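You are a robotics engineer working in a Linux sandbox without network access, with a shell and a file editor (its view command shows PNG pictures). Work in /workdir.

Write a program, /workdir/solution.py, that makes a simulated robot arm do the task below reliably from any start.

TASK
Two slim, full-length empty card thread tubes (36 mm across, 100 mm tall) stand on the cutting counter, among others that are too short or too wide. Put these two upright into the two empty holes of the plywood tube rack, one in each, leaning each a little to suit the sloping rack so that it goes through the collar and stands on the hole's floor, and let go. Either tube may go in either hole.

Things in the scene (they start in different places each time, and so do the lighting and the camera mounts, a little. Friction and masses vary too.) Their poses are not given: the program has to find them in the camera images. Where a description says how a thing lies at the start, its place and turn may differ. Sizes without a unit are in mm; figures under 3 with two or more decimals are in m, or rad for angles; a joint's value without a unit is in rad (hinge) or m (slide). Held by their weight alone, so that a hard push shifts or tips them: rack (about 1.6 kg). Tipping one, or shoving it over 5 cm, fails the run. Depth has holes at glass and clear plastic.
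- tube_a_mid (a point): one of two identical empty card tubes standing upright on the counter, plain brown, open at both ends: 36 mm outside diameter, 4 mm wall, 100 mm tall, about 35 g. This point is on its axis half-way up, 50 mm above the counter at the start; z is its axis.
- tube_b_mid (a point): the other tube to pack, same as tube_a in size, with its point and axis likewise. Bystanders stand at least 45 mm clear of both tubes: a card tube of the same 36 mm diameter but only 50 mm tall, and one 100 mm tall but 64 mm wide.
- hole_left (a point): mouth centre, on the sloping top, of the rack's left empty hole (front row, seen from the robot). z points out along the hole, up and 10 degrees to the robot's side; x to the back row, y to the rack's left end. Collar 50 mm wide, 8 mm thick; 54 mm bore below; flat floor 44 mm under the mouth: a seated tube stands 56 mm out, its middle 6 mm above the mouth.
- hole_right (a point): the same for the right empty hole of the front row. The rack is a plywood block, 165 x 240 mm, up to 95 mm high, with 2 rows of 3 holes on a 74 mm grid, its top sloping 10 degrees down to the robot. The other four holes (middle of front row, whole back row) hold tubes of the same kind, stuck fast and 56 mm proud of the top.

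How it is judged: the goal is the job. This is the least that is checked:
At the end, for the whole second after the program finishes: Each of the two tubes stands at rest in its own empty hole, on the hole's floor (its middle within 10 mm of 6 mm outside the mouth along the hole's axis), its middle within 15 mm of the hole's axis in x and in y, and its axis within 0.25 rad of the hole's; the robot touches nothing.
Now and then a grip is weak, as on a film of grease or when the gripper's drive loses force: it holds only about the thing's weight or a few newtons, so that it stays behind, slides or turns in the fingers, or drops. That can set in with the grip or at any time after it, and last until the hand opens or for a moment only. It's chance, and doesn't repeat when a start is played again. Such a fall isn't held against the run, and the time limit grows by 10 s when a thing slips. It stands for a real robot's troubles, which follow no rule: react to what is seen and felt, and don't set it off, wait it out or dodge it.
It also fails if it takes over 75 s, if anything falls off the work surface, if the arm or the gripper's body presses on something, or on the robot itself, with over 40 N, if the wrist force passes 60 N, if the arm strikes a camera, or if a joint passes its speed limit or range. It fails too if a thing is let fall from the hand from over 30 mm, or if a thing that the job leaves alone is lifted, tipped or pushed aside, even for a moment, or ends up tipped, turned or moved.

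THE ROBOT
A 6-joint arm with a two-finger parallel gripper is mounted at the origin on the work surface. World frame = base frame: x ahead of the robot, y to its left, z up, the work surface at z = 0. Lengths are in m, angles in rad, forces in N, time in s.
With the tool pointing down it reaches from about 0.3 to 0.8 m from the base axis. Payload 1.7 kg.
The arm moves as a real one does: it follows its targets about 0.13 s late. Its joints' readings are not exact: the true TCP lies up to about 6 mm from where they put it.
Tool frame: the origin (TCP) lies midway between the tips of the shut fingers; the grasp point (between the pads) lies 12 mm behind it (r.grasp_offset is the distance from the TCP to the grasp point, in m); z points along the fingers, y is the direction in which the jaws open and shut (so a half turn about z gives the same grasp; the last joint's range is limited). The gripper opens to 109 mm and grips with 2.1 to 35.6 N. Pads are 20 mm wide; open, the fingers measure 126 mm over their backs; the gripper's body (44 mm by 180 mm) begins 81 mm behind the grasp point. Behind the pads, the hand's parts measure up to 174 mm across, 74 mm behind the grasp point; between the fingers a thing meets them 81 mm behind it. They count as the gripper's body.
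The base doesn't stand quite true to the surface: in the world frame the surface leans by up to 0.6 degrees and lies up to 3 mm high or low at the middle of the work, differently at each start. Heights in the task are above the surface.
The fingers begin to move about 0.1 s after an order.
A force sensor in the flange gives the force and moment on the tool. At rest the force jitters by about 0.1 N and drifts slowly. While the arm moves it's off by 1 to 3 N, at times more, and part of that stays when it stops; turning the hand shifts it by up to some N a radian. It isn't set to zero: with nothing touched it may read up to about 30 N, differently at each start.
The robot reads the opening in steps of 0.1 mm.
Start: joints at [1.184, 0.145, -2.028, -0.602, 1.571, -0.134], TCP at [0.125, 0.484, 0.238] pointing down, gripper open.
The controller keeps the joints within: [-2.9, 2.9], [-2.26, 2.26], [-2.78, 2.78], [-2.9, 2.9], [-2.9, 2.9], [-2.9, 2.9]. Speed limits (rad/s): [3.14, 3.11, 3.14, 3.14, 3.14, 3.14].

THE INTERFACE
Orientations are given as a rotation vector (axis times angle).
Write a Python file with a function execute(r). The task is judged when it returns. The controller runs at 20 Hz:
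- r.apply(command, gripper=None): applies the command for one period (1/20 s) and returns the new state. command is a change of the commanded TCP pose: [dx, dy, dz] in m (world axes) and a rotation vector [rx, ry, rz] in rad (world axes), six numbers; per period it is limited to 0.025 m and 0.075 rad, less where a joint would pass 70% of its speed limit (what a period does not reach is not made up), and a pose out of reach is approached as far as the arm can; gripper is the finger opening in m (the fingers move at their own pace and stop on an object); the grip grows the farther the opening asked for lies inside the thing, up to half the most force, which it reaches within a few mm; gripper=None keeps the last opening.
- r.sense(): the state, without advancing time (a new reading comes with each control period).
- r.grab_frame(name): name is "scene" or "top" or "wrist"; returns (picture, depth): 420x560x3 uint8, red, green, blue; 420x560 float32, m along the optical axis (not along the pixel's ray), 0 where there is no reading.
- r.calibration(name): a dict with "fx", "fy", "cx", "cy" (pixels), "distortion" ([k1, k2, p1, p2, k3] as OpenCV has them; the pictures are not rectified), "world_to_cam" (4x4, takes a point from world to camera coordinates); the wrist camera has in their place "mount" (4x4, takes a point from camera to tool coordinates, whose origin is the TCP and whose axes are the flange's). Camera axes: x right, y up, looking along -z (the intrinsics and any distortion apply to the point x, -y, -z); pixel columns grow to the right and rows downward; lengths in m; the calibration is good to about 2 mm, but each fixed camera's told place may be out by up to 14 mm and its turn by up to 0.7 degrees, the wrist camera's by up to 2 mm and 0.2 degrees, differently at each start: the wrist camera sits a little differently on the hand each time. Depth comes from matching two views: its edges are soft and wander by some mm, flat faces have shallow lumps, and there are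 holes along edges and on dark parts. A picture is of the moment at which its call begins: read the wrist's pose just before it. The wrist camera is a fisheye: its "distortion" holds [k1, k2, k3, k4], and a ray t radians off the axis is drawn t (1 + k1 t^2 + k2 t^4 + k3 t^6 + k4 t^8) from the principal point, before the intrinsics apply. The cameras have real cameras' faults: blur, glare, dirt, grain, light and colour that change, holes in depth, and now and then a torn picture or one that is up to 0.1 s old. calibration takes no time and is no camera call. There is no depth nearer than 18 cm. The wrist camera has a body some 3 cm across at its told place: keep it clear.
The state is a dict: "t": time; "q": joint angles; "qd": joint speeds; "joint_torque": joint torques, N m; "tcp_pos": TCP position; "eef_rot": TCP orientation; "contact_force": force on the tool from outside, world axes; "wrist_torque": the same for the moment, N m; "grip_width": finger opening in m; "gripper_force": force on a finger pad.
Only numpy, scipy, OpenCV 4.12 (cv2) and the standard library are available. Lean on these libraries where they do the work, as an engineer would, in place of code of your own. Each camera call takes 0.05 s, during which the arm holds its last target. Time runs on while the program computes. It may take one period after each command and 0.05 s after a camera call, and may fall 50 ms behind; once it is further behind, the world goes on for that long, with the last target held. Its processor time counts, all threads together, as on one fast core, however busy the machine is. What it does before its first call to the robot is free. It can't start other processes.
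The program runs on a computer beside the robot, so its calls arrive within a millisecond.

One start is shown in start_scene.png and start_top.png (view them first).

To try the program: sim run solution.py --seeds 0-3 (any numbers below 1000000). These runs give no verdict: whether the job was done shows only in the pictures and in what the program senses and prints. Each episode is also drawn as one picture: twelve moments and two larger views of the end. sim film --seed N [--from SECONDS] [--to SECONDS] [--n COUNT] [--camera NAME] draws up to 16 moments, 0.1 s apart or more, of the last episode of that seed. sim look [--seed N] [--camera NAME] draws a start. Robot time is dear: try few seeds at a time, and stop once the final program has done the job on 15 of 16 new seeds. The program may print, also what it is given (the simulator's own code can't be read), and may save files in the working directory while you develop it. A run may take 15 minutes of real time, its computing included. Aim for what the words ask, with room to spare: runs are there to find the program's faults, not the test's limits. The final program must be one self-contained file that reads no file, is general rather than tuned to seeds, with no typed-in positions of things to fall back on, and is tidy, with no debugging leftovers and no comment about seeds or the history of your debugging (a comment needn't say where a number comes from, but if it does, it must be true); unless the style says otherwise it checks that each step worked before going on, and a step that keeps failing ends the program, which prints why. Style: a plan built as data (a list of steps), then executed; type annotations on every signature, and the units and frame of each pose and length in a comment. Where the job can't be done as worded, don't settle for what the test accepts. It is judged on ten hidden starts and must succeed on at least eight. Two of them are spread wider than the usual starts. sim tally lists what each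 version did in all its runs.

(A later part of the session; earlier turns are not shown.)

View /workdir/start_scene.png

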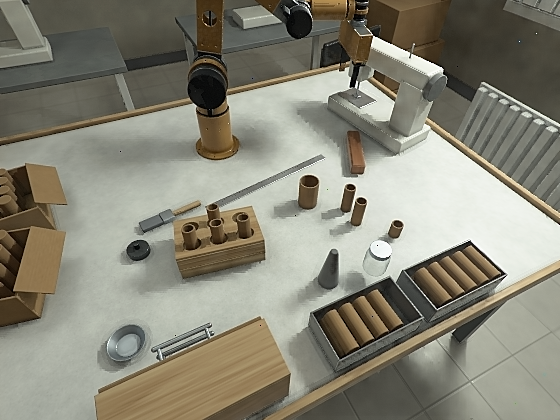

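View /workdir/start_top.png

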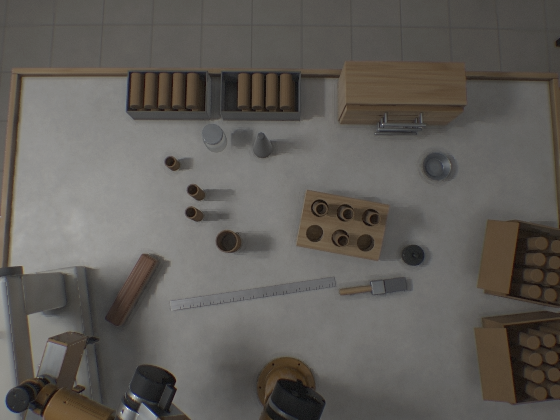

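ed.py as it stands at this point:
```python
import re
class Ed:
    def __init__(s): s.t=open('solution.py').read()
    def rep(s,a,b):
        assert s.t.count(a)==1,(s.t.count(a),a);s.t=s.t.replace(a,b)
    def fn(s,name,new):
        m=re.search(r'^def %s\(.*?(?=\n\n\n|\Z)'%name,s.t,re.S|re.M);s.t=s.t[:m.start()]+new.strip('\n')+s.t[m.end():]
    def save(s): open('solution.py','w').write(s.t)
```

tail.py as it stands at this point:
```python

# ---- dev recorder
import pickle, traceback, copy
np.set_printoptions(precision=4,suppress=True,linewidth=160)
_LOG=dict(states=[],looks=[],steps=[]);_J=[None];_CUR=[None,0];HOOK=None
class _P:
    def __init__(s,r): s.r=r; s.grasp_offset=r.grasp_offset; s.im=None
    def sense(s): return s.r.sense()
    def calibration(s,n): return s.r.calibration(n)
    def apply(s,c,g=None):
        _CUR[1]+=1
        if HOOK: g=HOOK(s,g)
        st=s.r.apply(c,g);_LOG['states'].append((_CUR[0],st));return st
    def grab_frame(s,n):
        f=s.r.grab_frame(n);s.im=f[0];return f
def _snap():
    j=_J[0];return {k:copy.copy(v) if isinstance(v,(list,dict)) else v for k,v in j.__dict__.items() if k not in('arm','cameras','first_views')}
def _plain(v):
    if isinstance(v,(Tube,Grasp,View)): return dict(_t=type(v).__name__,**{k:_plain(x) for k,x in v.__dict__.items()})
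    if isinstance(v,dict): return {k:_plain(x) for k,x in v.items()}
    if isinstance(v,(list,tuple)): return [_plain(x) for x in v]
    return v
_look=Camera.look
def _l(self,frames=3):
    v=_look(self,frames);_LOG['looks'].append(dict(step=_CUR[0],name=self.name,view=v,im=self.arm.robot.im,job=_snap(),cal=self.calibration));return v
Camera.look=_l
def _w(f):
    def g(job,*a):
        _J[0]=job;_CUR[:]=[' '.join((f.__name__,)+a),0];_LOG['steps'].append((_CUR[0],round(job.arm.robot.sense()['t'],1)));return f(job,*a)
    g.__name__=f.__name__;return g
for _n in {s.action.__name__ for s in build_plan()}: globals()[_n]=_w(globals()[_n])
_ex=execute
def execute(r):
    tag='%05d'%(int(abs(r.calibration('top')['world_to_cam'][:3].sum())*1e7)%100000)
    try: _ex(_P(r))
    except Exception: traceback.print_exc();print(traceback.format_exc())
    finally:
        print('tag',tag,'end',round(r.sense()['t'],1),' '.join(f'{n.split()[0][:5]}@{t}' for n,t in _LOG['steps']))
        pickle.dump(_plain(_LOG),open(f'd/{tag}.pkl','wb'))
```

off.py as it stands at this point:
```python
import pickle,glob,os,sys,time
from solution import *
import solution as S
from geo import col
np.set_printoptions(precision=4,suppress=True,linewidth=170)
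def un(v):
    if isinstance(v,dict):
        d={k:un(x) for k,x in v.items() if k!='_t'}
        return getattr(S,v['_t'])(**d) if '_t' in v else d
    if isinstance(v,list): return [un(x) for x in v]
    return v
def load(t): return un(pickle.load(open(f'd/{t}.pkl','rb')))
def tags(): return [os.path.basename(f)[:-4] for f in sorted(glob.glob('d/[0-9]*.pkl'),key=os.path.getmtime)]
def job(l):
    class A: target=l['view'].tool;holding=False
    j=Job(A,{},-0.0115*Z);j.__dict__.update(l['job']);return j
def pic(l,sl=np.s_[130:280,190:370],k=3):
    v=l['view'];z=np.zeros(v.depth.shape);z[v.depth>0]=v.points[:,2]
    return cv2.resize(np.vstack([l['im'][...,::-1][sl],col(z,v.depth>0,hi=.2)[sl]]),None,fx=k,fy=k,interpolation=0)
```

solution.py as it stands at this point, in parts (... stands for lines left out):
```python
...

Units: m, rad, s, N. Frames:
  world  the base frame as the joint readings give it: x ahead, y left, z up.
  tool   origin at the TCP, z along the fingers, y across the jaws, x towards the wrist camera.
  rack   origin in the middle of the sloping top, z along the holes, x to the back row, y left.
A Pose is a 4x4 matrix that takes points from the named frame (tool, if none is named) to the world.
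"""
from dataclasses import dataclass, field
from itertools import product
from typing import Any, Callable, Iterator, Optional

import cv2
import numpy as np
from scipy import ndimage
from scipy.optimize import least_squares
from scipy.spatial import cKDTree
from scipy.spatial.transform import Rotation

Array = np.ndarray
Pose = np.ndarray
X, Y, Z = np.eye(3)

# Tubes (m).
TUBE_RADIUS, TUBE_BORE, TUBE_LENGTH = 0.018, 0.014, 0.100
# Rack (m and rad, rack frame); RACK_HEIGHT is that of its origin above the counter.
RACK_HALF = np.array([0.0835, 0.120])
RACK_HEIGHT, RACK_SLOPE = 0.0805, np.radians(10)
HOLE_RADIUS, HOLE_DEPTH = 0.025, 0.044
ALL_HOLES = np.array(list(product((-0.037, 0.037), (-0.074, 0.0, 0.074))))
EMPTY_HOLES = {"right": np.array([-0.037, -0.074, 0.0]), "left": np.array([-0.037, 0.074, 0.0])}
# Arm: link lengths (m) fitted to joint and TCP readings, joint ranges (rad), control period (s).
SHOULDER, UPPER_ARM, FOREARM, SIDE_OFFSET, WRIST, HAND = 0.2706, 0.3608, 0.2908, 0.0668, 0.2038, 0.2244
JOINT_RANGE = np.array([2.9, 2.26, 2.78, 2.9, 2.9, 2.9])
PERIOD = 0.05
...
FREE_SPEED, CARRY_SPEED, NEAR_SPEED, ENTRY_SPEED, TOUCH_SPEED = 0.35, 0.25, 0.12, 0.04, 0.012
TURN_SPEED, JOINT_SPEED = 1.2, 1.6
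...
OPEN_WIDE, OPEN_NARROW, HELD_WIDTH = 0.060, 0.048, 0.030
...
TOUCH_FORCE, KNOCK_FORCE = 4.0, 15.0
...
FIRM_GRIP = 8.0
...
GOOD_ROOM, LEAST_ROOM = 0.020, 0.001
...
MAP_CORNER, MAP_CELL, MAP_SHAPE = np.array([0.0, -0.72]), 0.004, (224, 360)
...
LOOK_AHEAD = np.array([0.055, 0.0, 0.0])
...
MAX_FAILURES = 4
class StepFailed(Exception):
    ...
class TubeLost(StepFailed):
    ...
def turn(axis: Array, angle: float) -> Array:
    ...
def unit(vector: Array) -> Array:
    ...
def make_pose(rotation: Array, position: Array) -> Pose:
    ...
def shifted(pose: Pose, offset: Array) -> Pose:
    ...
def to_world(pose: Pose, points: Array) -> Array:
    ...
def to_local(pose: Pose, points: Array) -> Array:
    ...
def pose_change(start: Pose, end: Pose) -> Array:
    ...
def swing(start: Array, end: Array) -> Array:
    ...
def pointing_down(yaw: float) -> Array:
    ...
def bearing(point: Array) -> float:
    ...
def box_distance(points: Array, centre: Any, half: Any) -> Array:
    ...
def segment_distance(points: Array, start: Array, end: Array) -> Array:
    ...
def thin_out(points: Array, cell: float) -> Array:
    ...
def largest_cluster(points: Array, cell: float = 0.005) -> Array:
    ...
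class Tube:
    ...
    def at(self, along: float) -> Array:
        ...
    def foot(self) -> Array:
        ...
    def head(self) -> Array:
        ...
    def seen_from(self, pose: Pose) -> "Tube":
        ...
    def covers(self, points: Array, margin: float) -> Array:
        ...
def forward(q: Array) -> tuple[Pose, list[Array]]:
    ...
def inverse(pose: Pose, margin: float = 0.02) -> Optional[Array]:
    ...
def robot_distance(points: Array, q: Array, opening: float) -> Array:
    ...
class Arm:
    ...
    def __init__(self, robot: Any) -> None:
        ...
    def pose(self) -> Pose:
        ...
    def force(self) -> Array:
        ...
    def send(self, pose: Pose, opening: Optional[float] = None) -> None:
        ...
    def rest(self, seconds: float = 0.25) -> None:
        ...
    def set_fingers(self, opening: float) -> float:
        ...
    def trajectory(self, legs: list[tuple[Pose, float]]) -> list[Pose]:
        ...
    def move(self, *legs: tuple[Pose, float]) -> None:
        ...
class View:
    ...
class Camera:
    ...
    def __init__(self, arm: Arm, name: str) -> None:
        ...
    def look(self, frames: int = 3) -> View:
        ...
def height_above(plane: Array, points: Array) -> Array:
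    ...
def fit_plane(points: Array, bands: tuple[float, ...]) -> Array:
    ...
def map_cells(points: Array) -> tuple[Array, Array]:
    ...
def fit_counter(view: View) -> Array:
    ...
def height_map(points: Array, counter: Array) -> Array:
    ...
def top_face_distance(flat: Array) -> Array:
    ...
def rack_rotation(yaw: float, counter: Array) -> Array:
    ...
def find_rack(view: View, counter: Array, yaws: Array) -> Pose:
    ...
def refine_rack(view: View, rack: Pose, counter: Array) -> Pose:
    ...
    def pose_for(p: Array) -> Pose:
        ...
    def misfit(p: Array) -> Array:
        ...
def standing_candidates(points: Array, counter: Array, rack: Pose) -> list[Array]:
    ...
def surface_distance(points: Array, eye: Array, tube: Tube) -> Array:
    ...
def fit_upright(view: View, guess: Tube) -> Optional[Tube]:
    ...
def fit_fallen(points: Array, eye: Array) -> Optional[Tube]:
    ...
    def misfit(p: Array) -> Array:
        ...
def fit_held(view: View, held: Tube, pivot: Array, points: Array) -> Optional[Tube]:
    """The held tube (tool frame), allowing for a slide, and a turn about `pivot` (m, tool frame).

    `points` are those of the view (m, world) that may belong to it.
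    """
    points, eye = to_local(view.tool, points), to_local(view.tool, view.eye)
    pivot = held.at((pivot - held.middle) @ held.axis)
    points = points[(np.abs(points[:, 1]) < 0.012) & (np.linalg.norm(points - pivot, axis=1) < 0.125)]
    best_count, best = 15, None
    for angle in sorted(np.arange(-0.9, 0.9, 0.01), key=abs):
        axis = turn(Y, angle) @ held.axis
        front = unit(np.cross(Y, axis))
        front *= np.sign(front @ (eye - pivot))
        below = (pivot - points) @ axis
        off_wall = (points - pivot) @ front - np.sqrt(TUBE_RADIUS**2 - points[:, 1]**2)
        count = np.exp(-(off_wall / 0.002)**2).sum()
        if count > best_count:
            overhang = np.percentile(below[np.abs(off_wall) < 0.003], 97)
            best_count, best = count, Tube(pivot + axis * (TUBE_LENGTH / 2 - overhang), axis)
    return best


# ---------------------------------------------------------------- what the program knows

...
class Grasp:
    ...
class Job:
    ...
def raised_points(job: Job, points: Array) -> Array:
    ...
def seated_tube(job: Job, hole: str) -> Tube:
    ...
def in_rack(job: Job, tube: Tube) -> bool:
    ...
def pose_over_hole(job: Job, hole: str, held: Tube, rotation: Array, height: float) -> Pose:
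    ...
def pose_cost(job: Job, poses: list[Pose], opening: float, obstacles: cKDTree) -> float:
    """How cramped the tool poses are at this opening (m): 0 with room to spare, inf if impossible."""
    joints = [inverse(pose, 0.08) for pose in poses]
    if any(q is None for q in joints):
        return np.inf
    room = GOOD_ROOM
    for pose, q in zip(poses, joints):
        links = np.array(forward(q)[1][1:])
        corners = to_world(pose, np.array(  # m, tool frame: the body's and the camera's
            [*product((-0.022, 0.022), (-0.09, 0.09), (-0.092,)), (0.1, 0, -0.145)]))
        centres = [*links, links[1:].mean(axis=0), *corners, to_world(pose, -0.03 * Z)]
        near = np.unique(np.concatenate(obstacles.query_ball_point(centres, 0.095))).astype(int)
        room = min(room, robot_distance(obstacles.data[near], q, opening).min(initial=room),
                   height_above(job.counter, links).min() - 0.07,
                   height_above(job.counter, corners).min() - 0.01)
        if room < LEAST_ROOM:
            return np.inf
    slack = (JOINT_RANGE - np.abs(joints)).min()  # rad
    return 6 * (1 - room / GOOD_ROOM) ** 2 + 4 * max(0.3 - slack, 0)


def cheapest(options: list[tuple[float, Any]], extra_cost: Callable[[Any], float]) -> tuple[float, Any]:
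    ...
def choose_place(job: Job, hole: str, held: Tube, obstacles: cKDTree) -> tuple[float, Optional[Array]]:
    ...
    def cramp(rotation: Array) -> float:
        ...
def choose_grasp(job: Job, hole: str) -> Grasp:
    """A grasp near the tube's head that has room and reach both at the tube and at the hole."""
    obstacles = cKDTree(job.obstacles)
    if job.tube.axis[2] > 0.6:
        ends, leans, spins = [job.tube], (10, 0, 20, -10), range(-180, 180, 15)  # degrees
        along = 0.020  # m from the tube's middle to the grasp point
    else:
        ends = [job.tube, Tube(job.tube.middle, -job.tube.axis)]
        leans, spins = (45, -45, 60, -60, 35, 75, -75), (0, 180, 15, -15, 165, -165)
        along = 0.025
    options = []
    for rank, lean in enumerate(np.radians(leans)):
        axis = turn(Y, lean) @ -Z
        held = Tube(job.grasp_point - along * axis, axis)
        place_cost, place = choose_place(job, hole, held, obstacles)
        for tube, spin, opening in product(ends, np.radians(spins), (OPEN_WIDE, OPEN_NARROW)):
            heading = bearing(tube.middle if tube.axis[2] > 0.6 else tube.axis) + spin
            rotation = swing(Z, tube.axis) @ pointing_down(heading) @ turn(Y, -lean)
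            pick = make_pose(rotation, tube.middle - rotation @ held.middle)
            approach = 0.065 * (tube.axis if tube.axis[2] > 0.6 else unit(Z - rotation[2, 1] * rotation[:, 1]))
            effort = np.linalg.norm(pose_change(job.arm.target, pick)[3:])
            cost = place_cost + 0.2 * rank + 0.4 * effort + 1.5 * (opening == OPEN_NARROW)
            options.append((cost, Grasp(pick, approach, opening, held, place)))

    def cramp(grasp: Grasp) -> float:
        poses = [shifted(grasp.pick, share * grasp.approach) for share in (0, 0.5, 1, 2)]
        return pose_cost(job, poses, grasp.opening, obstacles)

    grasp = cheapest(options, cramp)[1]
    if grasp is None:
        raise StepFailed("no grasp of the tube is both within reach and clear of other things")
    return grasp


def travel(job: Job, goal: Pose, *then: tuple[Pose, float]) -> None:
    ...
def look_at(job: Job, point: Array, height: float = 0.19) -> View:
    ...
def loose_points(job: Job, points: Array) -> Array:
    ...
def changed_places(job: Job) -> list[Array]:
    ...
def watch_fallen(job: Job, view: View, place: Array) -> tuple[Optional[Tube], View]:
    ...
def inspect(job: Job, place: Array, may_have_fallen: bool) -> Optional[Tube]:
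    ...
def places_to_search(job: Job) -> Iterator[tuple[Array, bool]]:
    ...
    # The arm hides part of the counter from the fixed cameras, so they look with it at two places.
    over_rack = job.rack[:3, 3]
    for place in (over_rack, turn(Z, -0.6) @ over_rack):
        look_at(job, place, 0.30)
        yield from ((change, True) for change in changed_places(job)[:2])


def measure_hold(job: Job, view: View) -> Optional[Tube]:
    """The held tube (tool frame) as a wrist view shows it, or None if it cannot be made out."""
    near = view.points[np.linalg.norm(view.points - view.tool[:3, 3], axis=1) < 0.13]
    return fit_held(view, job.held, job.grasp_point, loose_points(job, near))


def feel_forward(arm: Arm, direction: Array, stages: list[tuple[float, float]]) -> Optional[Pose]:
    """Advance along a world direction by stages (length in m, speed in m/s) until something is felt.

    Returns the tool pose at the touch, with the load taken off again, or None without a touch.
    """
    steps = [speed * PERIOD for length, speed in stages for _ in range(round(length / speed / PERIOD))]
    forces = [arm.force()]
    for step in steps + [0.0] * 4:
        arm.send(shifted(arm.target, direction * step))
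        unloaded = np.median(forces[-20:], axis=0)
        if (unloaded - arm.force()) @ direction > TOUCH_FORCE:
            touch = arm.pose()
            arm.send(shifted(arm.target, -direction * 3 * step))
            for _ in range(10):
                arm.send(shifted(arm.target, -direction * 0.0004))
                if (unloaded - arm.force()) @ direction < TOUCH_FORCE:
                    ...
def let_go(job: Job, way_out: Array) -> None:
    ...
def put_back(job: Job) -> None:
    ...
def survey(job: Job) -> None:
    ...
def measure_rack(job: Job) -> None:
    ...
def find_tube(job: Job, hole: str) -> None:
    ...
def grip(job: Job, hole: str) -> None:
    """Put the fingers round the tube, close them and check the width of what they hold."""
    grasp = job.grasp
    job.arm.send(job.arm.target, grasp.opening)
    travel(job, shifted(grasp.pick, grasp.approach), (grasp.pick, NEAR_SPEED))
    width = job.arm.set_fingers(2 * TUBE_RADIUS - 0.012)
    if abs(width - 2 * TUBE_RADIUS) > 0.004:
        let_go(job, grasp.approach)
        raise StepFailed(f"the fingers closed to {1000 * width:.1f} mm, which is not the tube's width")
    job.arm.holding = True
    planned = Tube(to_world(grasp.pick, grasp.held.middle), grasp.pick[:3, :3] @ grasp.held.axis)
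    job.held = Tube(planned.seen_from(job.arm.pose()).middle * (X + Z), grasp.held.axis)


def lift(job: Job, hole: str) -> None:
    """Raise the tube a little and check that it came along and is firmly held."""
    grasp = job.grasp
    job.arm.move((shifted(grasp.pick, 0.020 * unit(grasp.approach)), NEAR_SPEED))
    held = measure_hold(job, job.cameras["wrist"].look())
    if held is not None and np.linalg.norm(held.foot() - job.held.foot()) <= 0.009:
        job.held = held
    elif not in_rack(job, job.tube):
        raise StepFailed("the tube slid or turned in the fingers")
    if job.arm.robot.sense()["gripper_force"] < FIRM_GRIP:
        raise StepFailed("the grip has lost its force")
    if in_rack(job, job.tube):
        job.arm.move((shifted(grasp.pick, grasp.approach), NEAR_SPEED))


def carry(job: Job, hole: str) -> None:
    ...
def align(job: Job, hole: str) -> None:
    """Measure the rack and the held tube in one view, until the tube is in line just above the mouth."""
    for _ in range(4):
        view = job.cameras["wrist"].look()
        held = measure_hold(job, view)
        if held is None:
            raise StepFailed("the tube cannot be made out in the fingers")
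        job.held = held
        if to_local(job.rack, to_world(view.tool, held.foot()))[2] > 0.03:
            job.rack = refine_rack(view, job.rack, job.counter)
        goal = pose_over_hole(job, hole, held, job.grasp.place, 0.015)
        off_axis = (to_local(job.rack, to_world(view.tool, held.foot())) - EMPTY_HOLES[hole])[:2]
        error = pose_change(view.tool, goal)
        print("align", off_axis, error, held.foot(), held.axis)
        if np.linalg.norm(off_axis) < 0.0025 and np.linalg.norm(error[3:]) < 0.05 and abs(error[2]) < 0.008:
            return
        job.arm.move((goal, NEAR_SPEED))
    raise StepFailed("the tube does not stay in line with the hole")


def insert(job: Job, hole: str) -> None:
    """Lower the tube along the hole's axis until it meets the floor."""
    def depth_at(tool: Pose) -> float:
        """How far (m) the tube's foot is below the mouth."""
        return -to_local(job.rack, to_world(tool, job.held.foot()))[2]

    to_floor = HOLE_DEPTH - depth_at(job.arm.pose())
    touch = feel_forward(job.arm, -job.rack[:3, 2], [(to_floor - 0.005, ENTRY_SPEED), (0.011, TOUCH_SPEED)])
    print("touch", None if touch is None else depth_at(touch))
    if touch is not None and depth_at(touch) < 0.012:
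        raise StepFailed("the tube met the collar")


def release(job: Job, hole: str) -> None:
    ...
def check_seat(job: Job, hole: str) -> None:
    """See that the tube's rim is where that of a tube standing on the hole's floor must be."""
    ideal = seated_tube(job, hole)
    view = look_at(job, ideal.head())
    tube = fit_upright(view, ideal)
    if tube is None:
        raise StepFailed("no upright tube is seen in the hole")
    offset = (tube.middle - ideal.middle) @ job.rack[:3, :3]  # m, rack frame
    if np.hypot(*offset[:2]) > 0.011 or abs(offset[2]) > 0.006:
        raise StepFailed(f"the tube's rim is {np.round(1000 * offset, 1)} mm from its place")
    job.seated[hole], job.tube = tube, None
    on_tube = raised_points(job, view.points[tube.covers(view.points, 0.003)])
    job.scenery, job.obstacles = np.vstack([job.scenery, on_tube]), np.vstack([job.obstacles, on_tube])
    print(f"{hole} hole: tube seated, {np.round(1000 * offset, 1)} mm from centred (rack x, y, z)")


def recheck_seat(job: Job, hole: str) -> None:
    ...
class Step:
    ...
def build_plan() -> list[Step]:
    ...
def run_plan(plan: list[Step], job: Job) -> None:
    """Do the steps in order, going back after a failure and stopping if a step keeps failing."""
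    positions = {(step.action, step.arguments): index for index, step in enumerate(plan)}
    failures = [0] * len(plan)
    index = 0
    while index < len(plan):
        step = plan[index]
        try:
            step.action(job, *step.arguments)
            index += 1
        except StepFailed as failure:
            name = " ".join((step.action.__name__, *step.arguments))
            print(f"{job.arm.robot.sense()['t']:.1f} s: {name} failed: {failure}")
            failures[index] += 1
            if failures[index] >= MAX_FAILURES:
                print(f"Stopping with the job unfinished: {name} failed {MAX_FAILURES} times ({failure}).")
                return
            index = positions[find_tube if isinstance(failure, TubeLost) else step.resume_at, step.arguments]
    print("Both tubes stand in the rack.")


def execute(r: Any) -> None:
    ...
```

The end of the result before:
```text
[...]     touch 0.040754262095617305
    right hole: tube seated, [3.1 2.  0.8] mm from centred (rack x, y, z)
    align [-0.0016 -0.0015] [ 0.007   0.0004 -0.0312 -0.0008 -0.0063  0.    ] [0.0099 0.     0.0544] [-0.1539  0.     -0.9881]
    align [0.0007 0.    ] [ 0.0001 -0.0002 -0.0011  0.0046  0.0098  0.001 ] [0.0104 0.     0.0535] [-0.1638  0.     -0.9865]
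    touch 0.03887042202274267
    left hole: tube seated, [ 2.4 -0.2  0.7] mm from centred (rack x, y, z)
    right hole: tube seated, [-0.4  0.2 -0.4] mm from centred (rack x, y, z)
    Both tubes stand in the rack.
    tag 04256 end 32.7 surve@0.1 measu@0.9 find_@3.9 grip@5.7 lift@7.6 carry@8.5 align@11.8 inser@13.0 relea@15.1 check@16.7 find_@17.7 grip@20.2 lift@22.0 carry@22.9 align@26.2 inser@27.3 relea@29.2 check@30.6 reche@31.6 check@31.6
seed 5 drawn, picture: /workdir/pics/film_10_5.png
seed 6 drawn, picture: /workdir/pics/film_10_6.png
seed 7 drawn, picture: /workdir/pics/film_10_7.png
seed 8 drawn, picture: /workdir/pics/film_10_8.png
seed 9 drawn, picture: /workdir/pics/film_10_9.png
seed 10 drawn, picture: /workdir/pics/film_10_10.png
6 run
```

```bash
cd /workdir; python3 - <<'E'
from ed import Ed
e=Ed()
e.rep("np.sqrt(TUBE_RADIUS**2 - points[:, 1]**2)","np.sqrt((TUBE_RADIUS - WALL_LOSS)**2 - points[:, 1]**2)")
e.rep("< 0.003], 97)","< 0.003], 97) + END_LOSS")
e.rep("# Rack (m and rad","# What the soft depth takes off a held tube's wall and off its end, seen at a glancing angle (m).\nWALL_LOSS, END_LOSS = 0.0013, 0.0025\n# Rack (m and rad")
e.rep("[(to_floor - 0.005, ENTRY_SPEED), (0.011, TOUCH_SPEED)]","[(to_floor - 0.006, ENTRY_SPEED), (0.012, TOUCH_SPEED)]")
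e.rep('''            step.action(job, *step.arguments)
''','''            if step.fills not in job.seated:
                step.action(job, *step.arguments)
''')
e.rep('''        print("align", off_axis, error, held.foot(), held.axis)\n''','')
e.save()
E
cat > drop.sh <<'E'
# usage: drop.sh seed step tick open_ticks opening
cat solution.py tail.py > drop.py; cat >> drop.py <<F
_D=[0]
def HOOK(p,g):
    if _D[0]==0 and _CUR[0]=="$2" and _CUR[1]==$3: _D[0]=1;print('inject',p.sense()['t'],p.sense()['tcp_pos']);return $5
    if 0<_D[0]<=$4:
        _D[0]+=1
        if _D[0]>$4: return 0.024
    return g
F
sim run drop.py --seeds $1
E
bash drop.sh 5 "carry right" 28 5 0.045; bash drop.sh 6 "carry left" 18 5 0.045;  bash drop.sh 7 "carry right" 50 5 0.045; bash drop.sh 8 "lift right" 9 2 0.04
```

```text
seed 5: stopped at 39.03 s: the program stopped with an error, or used up its computing time (39.03 s, 1.93 s of it while the program computed)
  peaks (forces smoothed over 0.04 s; joint_speed as a share of its limit): {'wrist_N': 41.62, 'joint_speed': 0.41}
  printed:
    Traceback (most recent call last):
      File "/workdir/drop.py", line 1075, in execute
        pickle.dump(_plain(_LOG),open(f'd/{tag}.pkl','wb'))
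        ~~~~~~~~~~~^^^^^^^^^^^^^^^^^^^^^^^^^^^^^^^^^^^^^^^^
    OSError: [Errno 27] File too large
    inject 9.225 [0.5912 0.151  0.2487]
    9.7 s: carry right failed: the tube slipped out of the fingers
    16.5 s: lift right failed: the tube slid or turned in the fingers
    23.9 s: grip right failed: the hand met something on its way
    29.0 s: grip right failed: the hand met something on its way
    34.0 s: grip right failed: the hand met something on its way
    39.0 s: grip right failed: the hand met something on its way
    Stopping with the job unfinished: grip right failed 4 times (the hand met something on its way).
    tag 52243 end 39.0 surve@0.1 measu@0.9 find_@3.5 grip@5.1 lift@7.0 carry@7.9 find_@9.7 grip@13.2 lift@15.6 find_@16.5 grip@21.4 find_@23.9 grip@26.4 find_@29.0 grip@31.4 find_@34.0 grip@36.5
seed 5 drawn, picture: /workdir/pics/film_11_5.png
1 run
seed 6: stopped at 44.67 s: the program stopped with an error, or used up its computing time (44.67 s, 0.97 s of it while the program computed)
  peaks (forces smoothed over 0.04 s; joint_speed as a share of its limit): {'wrist_N': 14.35, 'joint_speed': 0.48}
  printed:
    Traceback (most recent call last):
      File "/workdir/drop.py", line 1075, in execute
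        pickle.dump(_plain(_LOG),open(f'd/{tag}.pkl','wb'))
        ~~~~~~~~~~~^^^^^^^^^^^^^^^^^^^^^^^^^^^^^^^^^^^^^^^^
    OSError: [Errno 27] File too large
    touch 0.04375026015808202
    right hole: tube seated, [-1.6  0.8  0.3] mm from centred (rack x, y, z)
    inject 24.8417 [0.4258 0.0522 0.1911]
    25.3 s: carry left failed: the tube slipped out of the fingers
    touch 0.03819102767115942
    left hole: tube seated, [-1.1  1.2  1.3] mm from centred (rack x, y, z)
    right hole: tube seated, [-8.1 -1.6 -0.3] mm from centred (rack x, y, z)
    Both tubes stand in the rack.
    tag 54967 end 44.7 surve@0.1 measu@0.9 find_@3.6 grip@5.8 lift@7.6 carry@8.5 align@12.6 inser@13.8 relea@16.0 check@17.5 find_@19.5 grip@21.3 lift@23.1 carry@24.0 find_@25.3 grip@29.1 lift@32.6 carry@33.5 align@37.5 inser@38.7 relea@40.8 check@42.2 reche@43.6 check@43.6
seed 6 drawn, picture: /workdir/pics/film_12_6.png
1 run
seed 7: stopped at 46.34 s: the program stopped with an error, or used up its computing time (46.34 s, 1.74 s of it while the program computed)
  peaks (forces smoothed over 0.04 s; joint_speed as a share of its limit): {'wrist_N': 16.34, 'joint_speed': 0.51}
  printed:
    Traceback (most recent call last):
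      File "/workdir/drop.py", line 1075, in execute
        pickle.dump(_plain(_LOG),open(f'd/{tag}.pkl','wb'))
        ~~~~~~~~~~~^^^^^^^^^^^^^^^^^^^^^^^^^^^^^^^^^^^^^^^^
    OSError: [Errno 27] File too large
    inject 11.3167 [ 0.5755 -0.0996  0.2292]
    11.8 s: carry right failed: the tube slipped out of the fingers
    19.3 s: lift right failed: the tube slid or turned in the fingers
    28.3 s: lift right failed: the tube slid or turned in the fingers
    37.3 s: lift right failed: the tube slid or turned in the fingers
    46.3 s: lift right failed: the tube slid or turned in the fingers
    Stopping with the job unfinished: lift right failed 4 times (the tube slid or turned in the fingers).
    tag 11245 end 46.3 surve@0.1 measu@0.9 find_@4.0 grip@6.1 lift@8.0 carry@8.9 find_@11.8 grip@15.8 lift@18.4 find_@19.3 grip@24.8 lift@27.4 find_@28.3 grip@33.8 lift@36.4 find_@37.3 grip@42.8 lift@45.4
seed 7 drawn, picture: /workdir/pics/film_13_7.png
1 run
seed 8: ran (42.52 s, 0.92 s of it while the program computed)
  peaks (forces smoothed over 0.04 s; joint_speed as a share of its limit): {'wrist_N': 11.43, 'joint_speed': 0.42}
  printed:
    inject 8.45 [0.5674 0.2386 0.076 ]
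    8.9 s: lift right failed: the tube slid or turned in the fingers
    touch 0.04234412410914943
    right hole: tube seated, [ 3.1 -0.4  1.1] mm from centred (rack x, y, z)
    touch 0.043702114504000224
    left hole: tube seated, [ 0.   1.8 -0. ] mm from centred (rack x, y, z)
    right hole: tube seated, [ 3.3  2.  -1.4] mm from centred (rack x, y, z)
    Both tubes stand in the rack.
    tag 71803 end 41.1 surve@0.1 measu@0.8 find_@3.9 grip@6.2 lift@8.1 find_@8.9 grip@12.3 lift@14.1 carry@15.0 align@19.2 inser@20.4 relea@22.6 check@24.1 find_@25.2 grip@27.5 lift@29.3 carry@30.2 align@33.4 inser@34.5 relea@36.8 check@38.2 reche@40.0 check@40.0
seed 8 drawn, picture: /workdir/pics/film_14_8.png
1 run
```

```bash
cd /workdir; sim film --seed 5 --from 9.4 --to 24 --n 16; sim film --seed 7 --from 11.5 --to 21 --n 12; sim film --seed 6 --from 25 --to 42 --n 12; ls -la d; ulimit -f
```

```text
picture: /workdir/pics/part_0_5.png
picture: /workdir/pics/part_1_7.png
picture: /workdir/pics/part_2_6.png
total 520028
drwxr-xr-x 2 agent agent     4096 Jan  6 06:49 .
drwxr-xr-x 4 agent agent     4096 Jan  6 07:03 ..
-rw-r--r-- 1 agent agent 52349899 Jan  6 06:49 04256.pkl
-rw-r--r-- 1 agent agent 43682003 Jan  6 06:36 07212.pkl
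-rw-r--r-- 1 agent agent 67108864 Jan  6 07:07 11245.pkl
-rw-r--r-- 1 agent agent 52327555 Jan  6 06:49 38046.pkl
-rw-r--r-- 1 agent agent 43897763 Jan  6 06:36 38910.pkl
-rw-r--r-- 1 agent agent 67108864 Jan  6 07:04 52243.pkl
-rw-r--r-- 1 agent agent 67108864 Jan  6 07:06 54967.pkl
-rw-r--r-- 1 agent agent 59711176 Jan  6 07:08 71803.pkl
-rw-r--r-- 1 agent agent 19760655 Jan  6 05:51 p0.pkl
-rw-r--r-- 1 agent agent 59429536 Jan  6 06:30 p1.pkl
unlimited
```

View /workdir/pics/part_0_5.png

View /workdir/pics/part_1_7.png

View /workdir/pics/part_2_6.png

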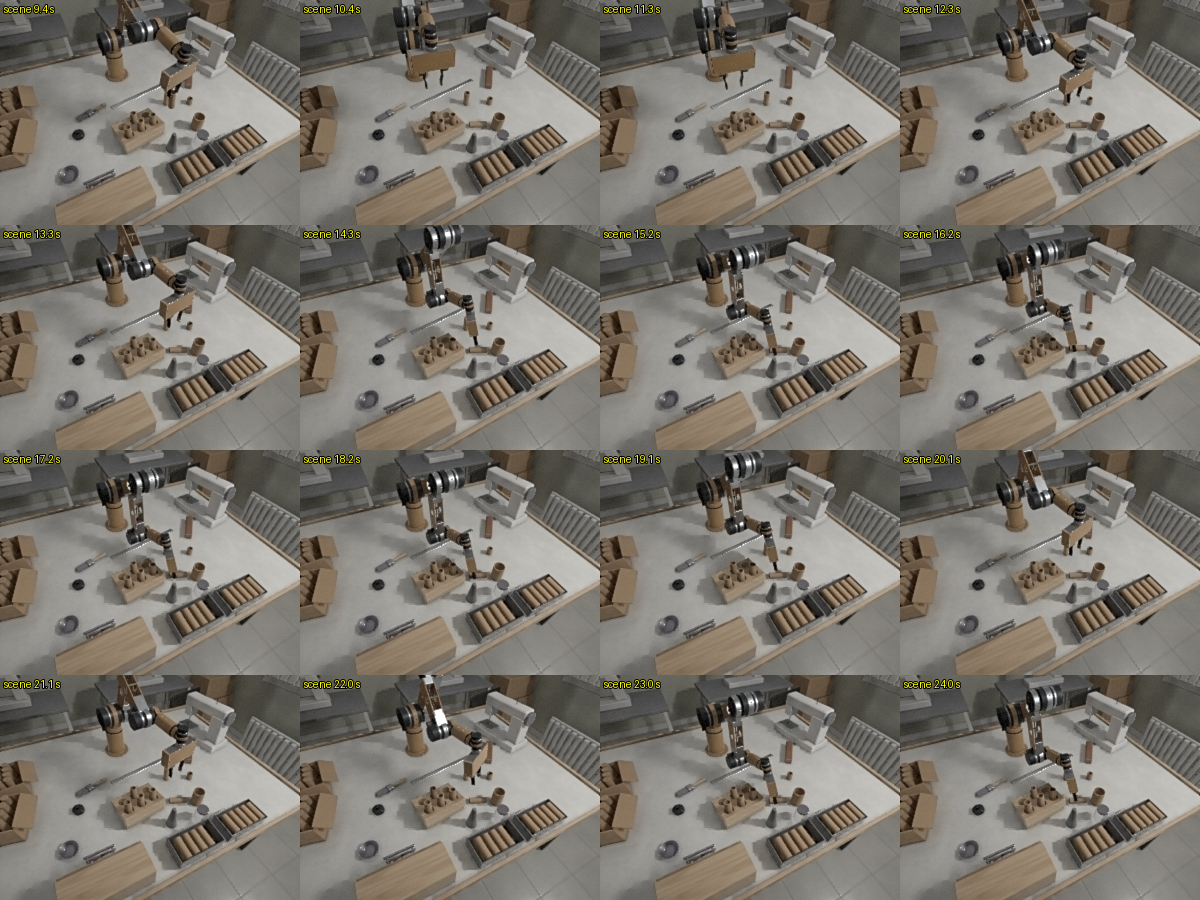

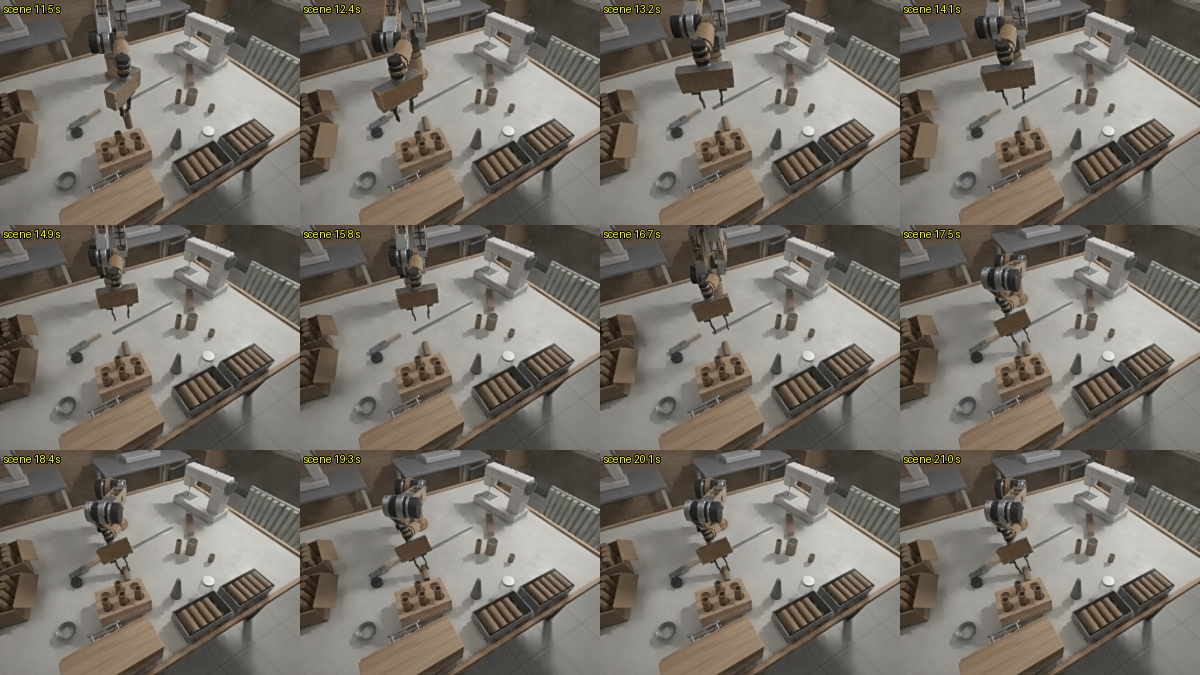

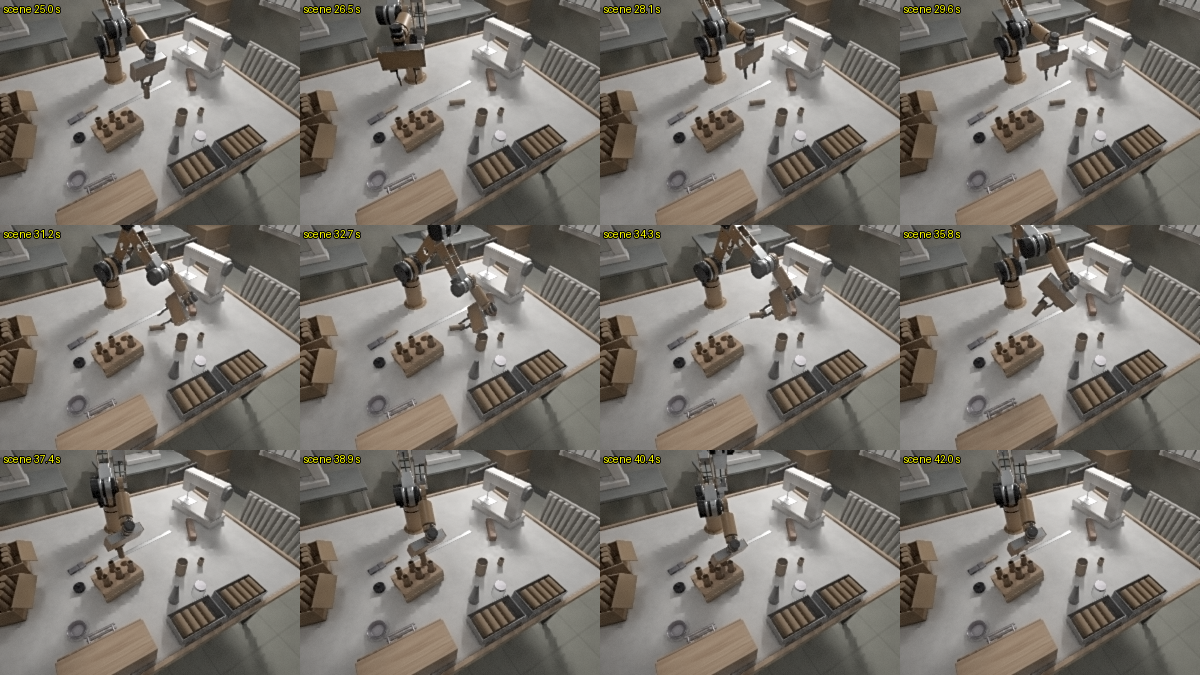

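```bash
cd /workdir; python3 - <<'E'
from ed import Ed
e=Ed()
e.fn('measure_hold','''
def measure_hold(job: Job, view: View) -> Optional[Tube]:
    """The held tube (tool frame) as a wrist view shows it, or None if it cannot be made out."""
    near = view.points[np.linalg.norm(view.points - view.tool[:3, 3], axis=1) < 0.13]
    held = fit_held(view, job.held, job.grasp_point, loose_points(job, near))
    if held is not None:
        return held
    # A tube held at a slant is too near for depth, but it must still hide what lies behind it.
    eye = to_local(view.tool, view.eye)
    rays = to_local(view.tool, view.points) - eye
    lengths = np.linalg.norm(rays, axis=1)
    for along in (-0.04, 0.04):  # m from the tube's middle
        sight = job.held.at(along) - eye
        if np.sum((rays @ unit(sight) > lengths * np.cos(0.04)) & (lengths > np.linalg.norm(sight) + 0.03)) > 15:
            return None
    return job.held
''')
e.rep('''        if count > best_count:
            overhang = np.percentile(below[np.abs(off_wall) < 0.003], 97) + END_LOSS
            best_count, best = count, Tube(pivot + axis * (TUBE_LENGTH / 2 - overhang), axis)
    return best''','''        if count > best_count:
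            best_count, best_axis, on_wall = count, axis, below[np.abs(off_wall) < 0.003]
    if len(on_wall) < 50:
        return None
    first, last = np.percentile(on_wall, [3, 97])
    if last - first < 0.02:
        return None
    return Tube(pivot + best_axis * (TUBE_LENGTH / 2 - last - END_LOSS), best_axis)''')
e.rep("best_count, best = 15, None","best_count, best_axis, on_wall = 0.0, held.axis, np.empty(0)")
e.rep('''        if room < LEAST_ROOM:
''','''        tips = to_world(pose, np.array([*product((-0.01, 0.01), (-opening / 2 - 0.009, opening / 2 + 0.009), (0,))]))
        if room < LEAST_ROOM or height_above(job.counter, tips).min() < 0.004:
''')
e.rep('''        along = 0.020  # m from the tube's middle to the grasp point
''','''        along, aside = 0.020, 0.0  # m from the tube's middle to the grasp point: along its axis, and off it
''')
e.rep("        along = 0.025\n","        along, aside = 0.025, 0.003\n")
e.rep("held = Tube(job.grasp_point - along * axis, axis)","held = Tube(job.grasp_point - along * axis + aside * unit(Z - axis[2] * axis), axis)")
e.rep("(0, 180, 15, -15, 165, -165)","(0, 180)")
e.rep('''    travel(job, shifted(grasp.pick, grasp.approach), (grasp.pick, NEAR_SPEED))
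''','''    travel(job, shifted(grasp.pick, grasp.approach),
           (shifted(grasp.pick, 0.15 * grasp.approach), NEAR_SPEED), (grasp.pick, ENTRY_SPEED))
''')
e.rep('''[2] > 0.03:
            job.rack = refine_rack(view, job.rack, job.counter)
''','''[2] > 0.03:
            update_rack(job, view)
''')
e.rep('''def measure_hold(''','''def update_rack(job: Job, view: View) -> None:
    """Measure the rack afresh, which cancels the arm's local error; a poor view leaves it as it was."""
    with suppress(StepFailed):
        job.rack = refine_rack(view, job.rack, job.counter)


def measure_hold(''')
e.rep("from dataclasses","from contextlib import suppress\nfrom dataclasses")
e.rep('''    ideal = seated_tube(job, hole)
    view = look_at(job, ideal.head())
''','''    view = look_at(job, seated_tube(job, hole).head())
    update_rack(job, view)
    ideal = seated_tube(job, hole)
''')
e.rep('''    for _ in range(4):
        view = job.cameras["wrist"].look()
        held = measure_hold''','''    for attempt in range(4):
        view = job.cameras["wrist"].look()
        if attempt == 0:
            update_rack(job, view)
        held = measure_hold''')
e.rep('''        if to_local(job.rack, to_world(view.tool, held.foot()))[2] > 0.03:
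            update_rack(job, view)
''','')
e.save()
t=open('tail.py').read()
t=t.replace("view=v,im","view=View(None,v.eye,v.tool,v.depth),im").replace("job=_snap()","job=_snap()")
open('tail.py','w').write(t)
t=open('off.py').read()
t=t.replace("def load(t): return un(pickle.load(open(f'd/{t}.pkl','rb')))","""def load(t):
    L=un(pickle.load(open(f'd/{t}.pkl','rb')));C={}
    for l in L['looks']:
        class R:
            calibration=lambda n:l['cal'];grab_frame=lambda n:(None,l['view'].depth)
        class A: robot=R;pose=lambda:l['view'].tool
        if l['name'] not in C: C[l['name']]=Camera(A,l['name'])
        l['view']=C[l['name']].look(1)
    return L""")
open('off.py','w').write(t)
E
rm d/{11245,52243,54967}.pkl
bash drop.sh 5 "carry right" 28 5 0.045; bash drop.sh 7 "carry right" 50 5 0.045; bash drop.sh 11 "align right" 3 5 0.045; bash drop.sh 12 "carry left" 20 1 0.038
```

```text
seed 5: ran (35.33 s, 0.88 s of it while the program computed)
  peaks (forces smoothed over 0.04 s; joint_speed as a share of its limit): {'wrist_N': 27.8, 'joint_speed': 0.39}
  printed:
    inject 9.4333 [0.5917 0.1524 0.2498]
    9.9 s: carry right failed: the tube slipped out of the fingers
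    touch 0.0010062069645049997
    23.2 s: insert right failed: the tube met the collar
    touch 0.0007778917498071301
    27.1 s: insert right failed: the tube met the collar
    touch 0.0010198391664756308
    30.6 s: insert right failed: the tube met the collar
    touch 0.0009144251007143817
    34.0 s: insert right failed: the tube met the collar
    Stopping with the job unfinished: insert right failed 4 times (the tube met the collar).
    tag 52243 end 34.0 surve@0.1 measu@0.9 find_@3.6 grip@5.2 lift@7.2 carry@8.1 find_@9.9 grip@13.4 lift@15.9 carry@16.8 align@21.4 inser@22.6 carry@23.2 align@24.9 inser@26.0 carry@27.1 align@28.8 inser@29.9 carry@30.6 align@32.2 inser@33.3
seed 5 drawn, picture: /workdir/pics/film_15_5.png
1 run
seed 7: ran (48.43 s, 1.02 s of it while the program computed)
  peaks (forces smoothed over 0.04 s; joint_speed as a share of its limit): {'wrist_N': 11.98, 'joint_speed': 0.51}
  printed:
    inject 11.4583 [ 0.5753 -0.0985  0.2298]
    12.0 s: carry right failed: the tube slipped out of the fingers
    touch 0.04696366590240294
    right hole: tube seated, [ 5.9 -1.2 -0. ] mm from centred (rack x, y, z)
    touch 0.04565711719113162
    left hole: tube seated, [-0.9 -0.1  0. ] mm from centred (rack x, y, z)
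    right hole: tube seated, [ 6.2 -1.5  0.1] mm from centred (rack x, y, z)
    Both tubes stand in the rack.
    tag 11245 end 47.0 surve@0.1 measu@0.9 find_@4.0 grip@6.1 lift@8.1 carry@9.0 find_@12.0 grip@15.9 lift@18.5 carry@19.4 align@23.4 inser@24.6 relea@27.4 check@28.9 find_@31.2 grip@33.5 lift@35.5 carry@36.5 align@39.6 inser@40.7 relea@43.1 check@44.6 reche@46.0 check@46.0
seed 7 drawn, picture: /workdir/pics/film_16_7.png
1 run
seed 11: ran (45.68 s, 1.27 s of it while the program computed)
  peaks (forces smoothed over 0.04 s; joint_speed as a share of its limit): {'wrist_N': 11.57, 'joint_speed': 0.5}
  printed:
    inject 11.8667 [ 0.4065 -0.2367  0.1784]
    12.4 s: align right failed: the tube slipped out of the fingers
    touch 0.042759317264978496
    right hole: tube seated, [-0.5 -2.9 -0.2] mm from centred (rack x, y, z)
    touch 0.04487963941251604
    left hole: tube seated, [-0.3  0.7  0.1] mm from centred (rack x, y, z)
    right hole: tube seated, [-0.2 -2.6 -0.1] mm from centred (rack x, y, z)
    Both tubes stand in the rack.
    tag 00186 end 44.3 surve@0.1 measu@0.9 find_@3.6 grip@5.4 lift@7.4 carry@8.3 align@11.6 find_@12.4 grip@16.2 lift@19.0 carry@20.9 align@22.2 inser@23.4 relea@25.6 check@27.1 find_@28.6 grip@31.0 lift@33.0 carry@33.9 align@37.4 inser@38.5 relea@40.8 check@42.2 reche@43.2 check@43.2
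seed 11 drawn, picture: /workdir/pics/film_17_11.png
1 run
seed 12: ran (42.75 s, 1.0 s of it while the program computed)
  peaks (forces smoothed over 0.04 s; joint_speed as a share of its limit): {'wrist_N': 19.45, 'joint_speed': 0.51}
  printed:
    touch 0.04225284604508501
    right hole: tube seated, [-0.3  0.6  0.2] mm from centred (rack x, y, z)
    inject 23.1667 [0.5127 0.1559 0.2058]
    23.4 s: carry left failed: the tube slipped out of the fingers
    touch 0.047480680459664644
    left hole: tube seated, [ 0.2 -0.8 -0.1] mm from centred (rack x, y, z)
    right hole: tube seated, [0.1 0.6 0.1] mm from centred (rack x, y, z)
    Both tubes stand in the rack.
    tag 64146 end 41.4 surve@0.1 measu@0.8 find_@3.3 grip@5.2 lift@7.3 carry@8.2 align@11.9 inser@13.0 relea@15.2 check@16.7 find_@17.7 grip@19.4 lift@21.3 carry@22.2 find_@23.4 grip@26.0 lift@28.8 carry@29.7 align@33.3 inser@34.4 relea@37.2 check@38.7 reche@40.2 check@40.2
seed 12 drawn, picture: /workdir/pics/film_18_12.png
1 run
```

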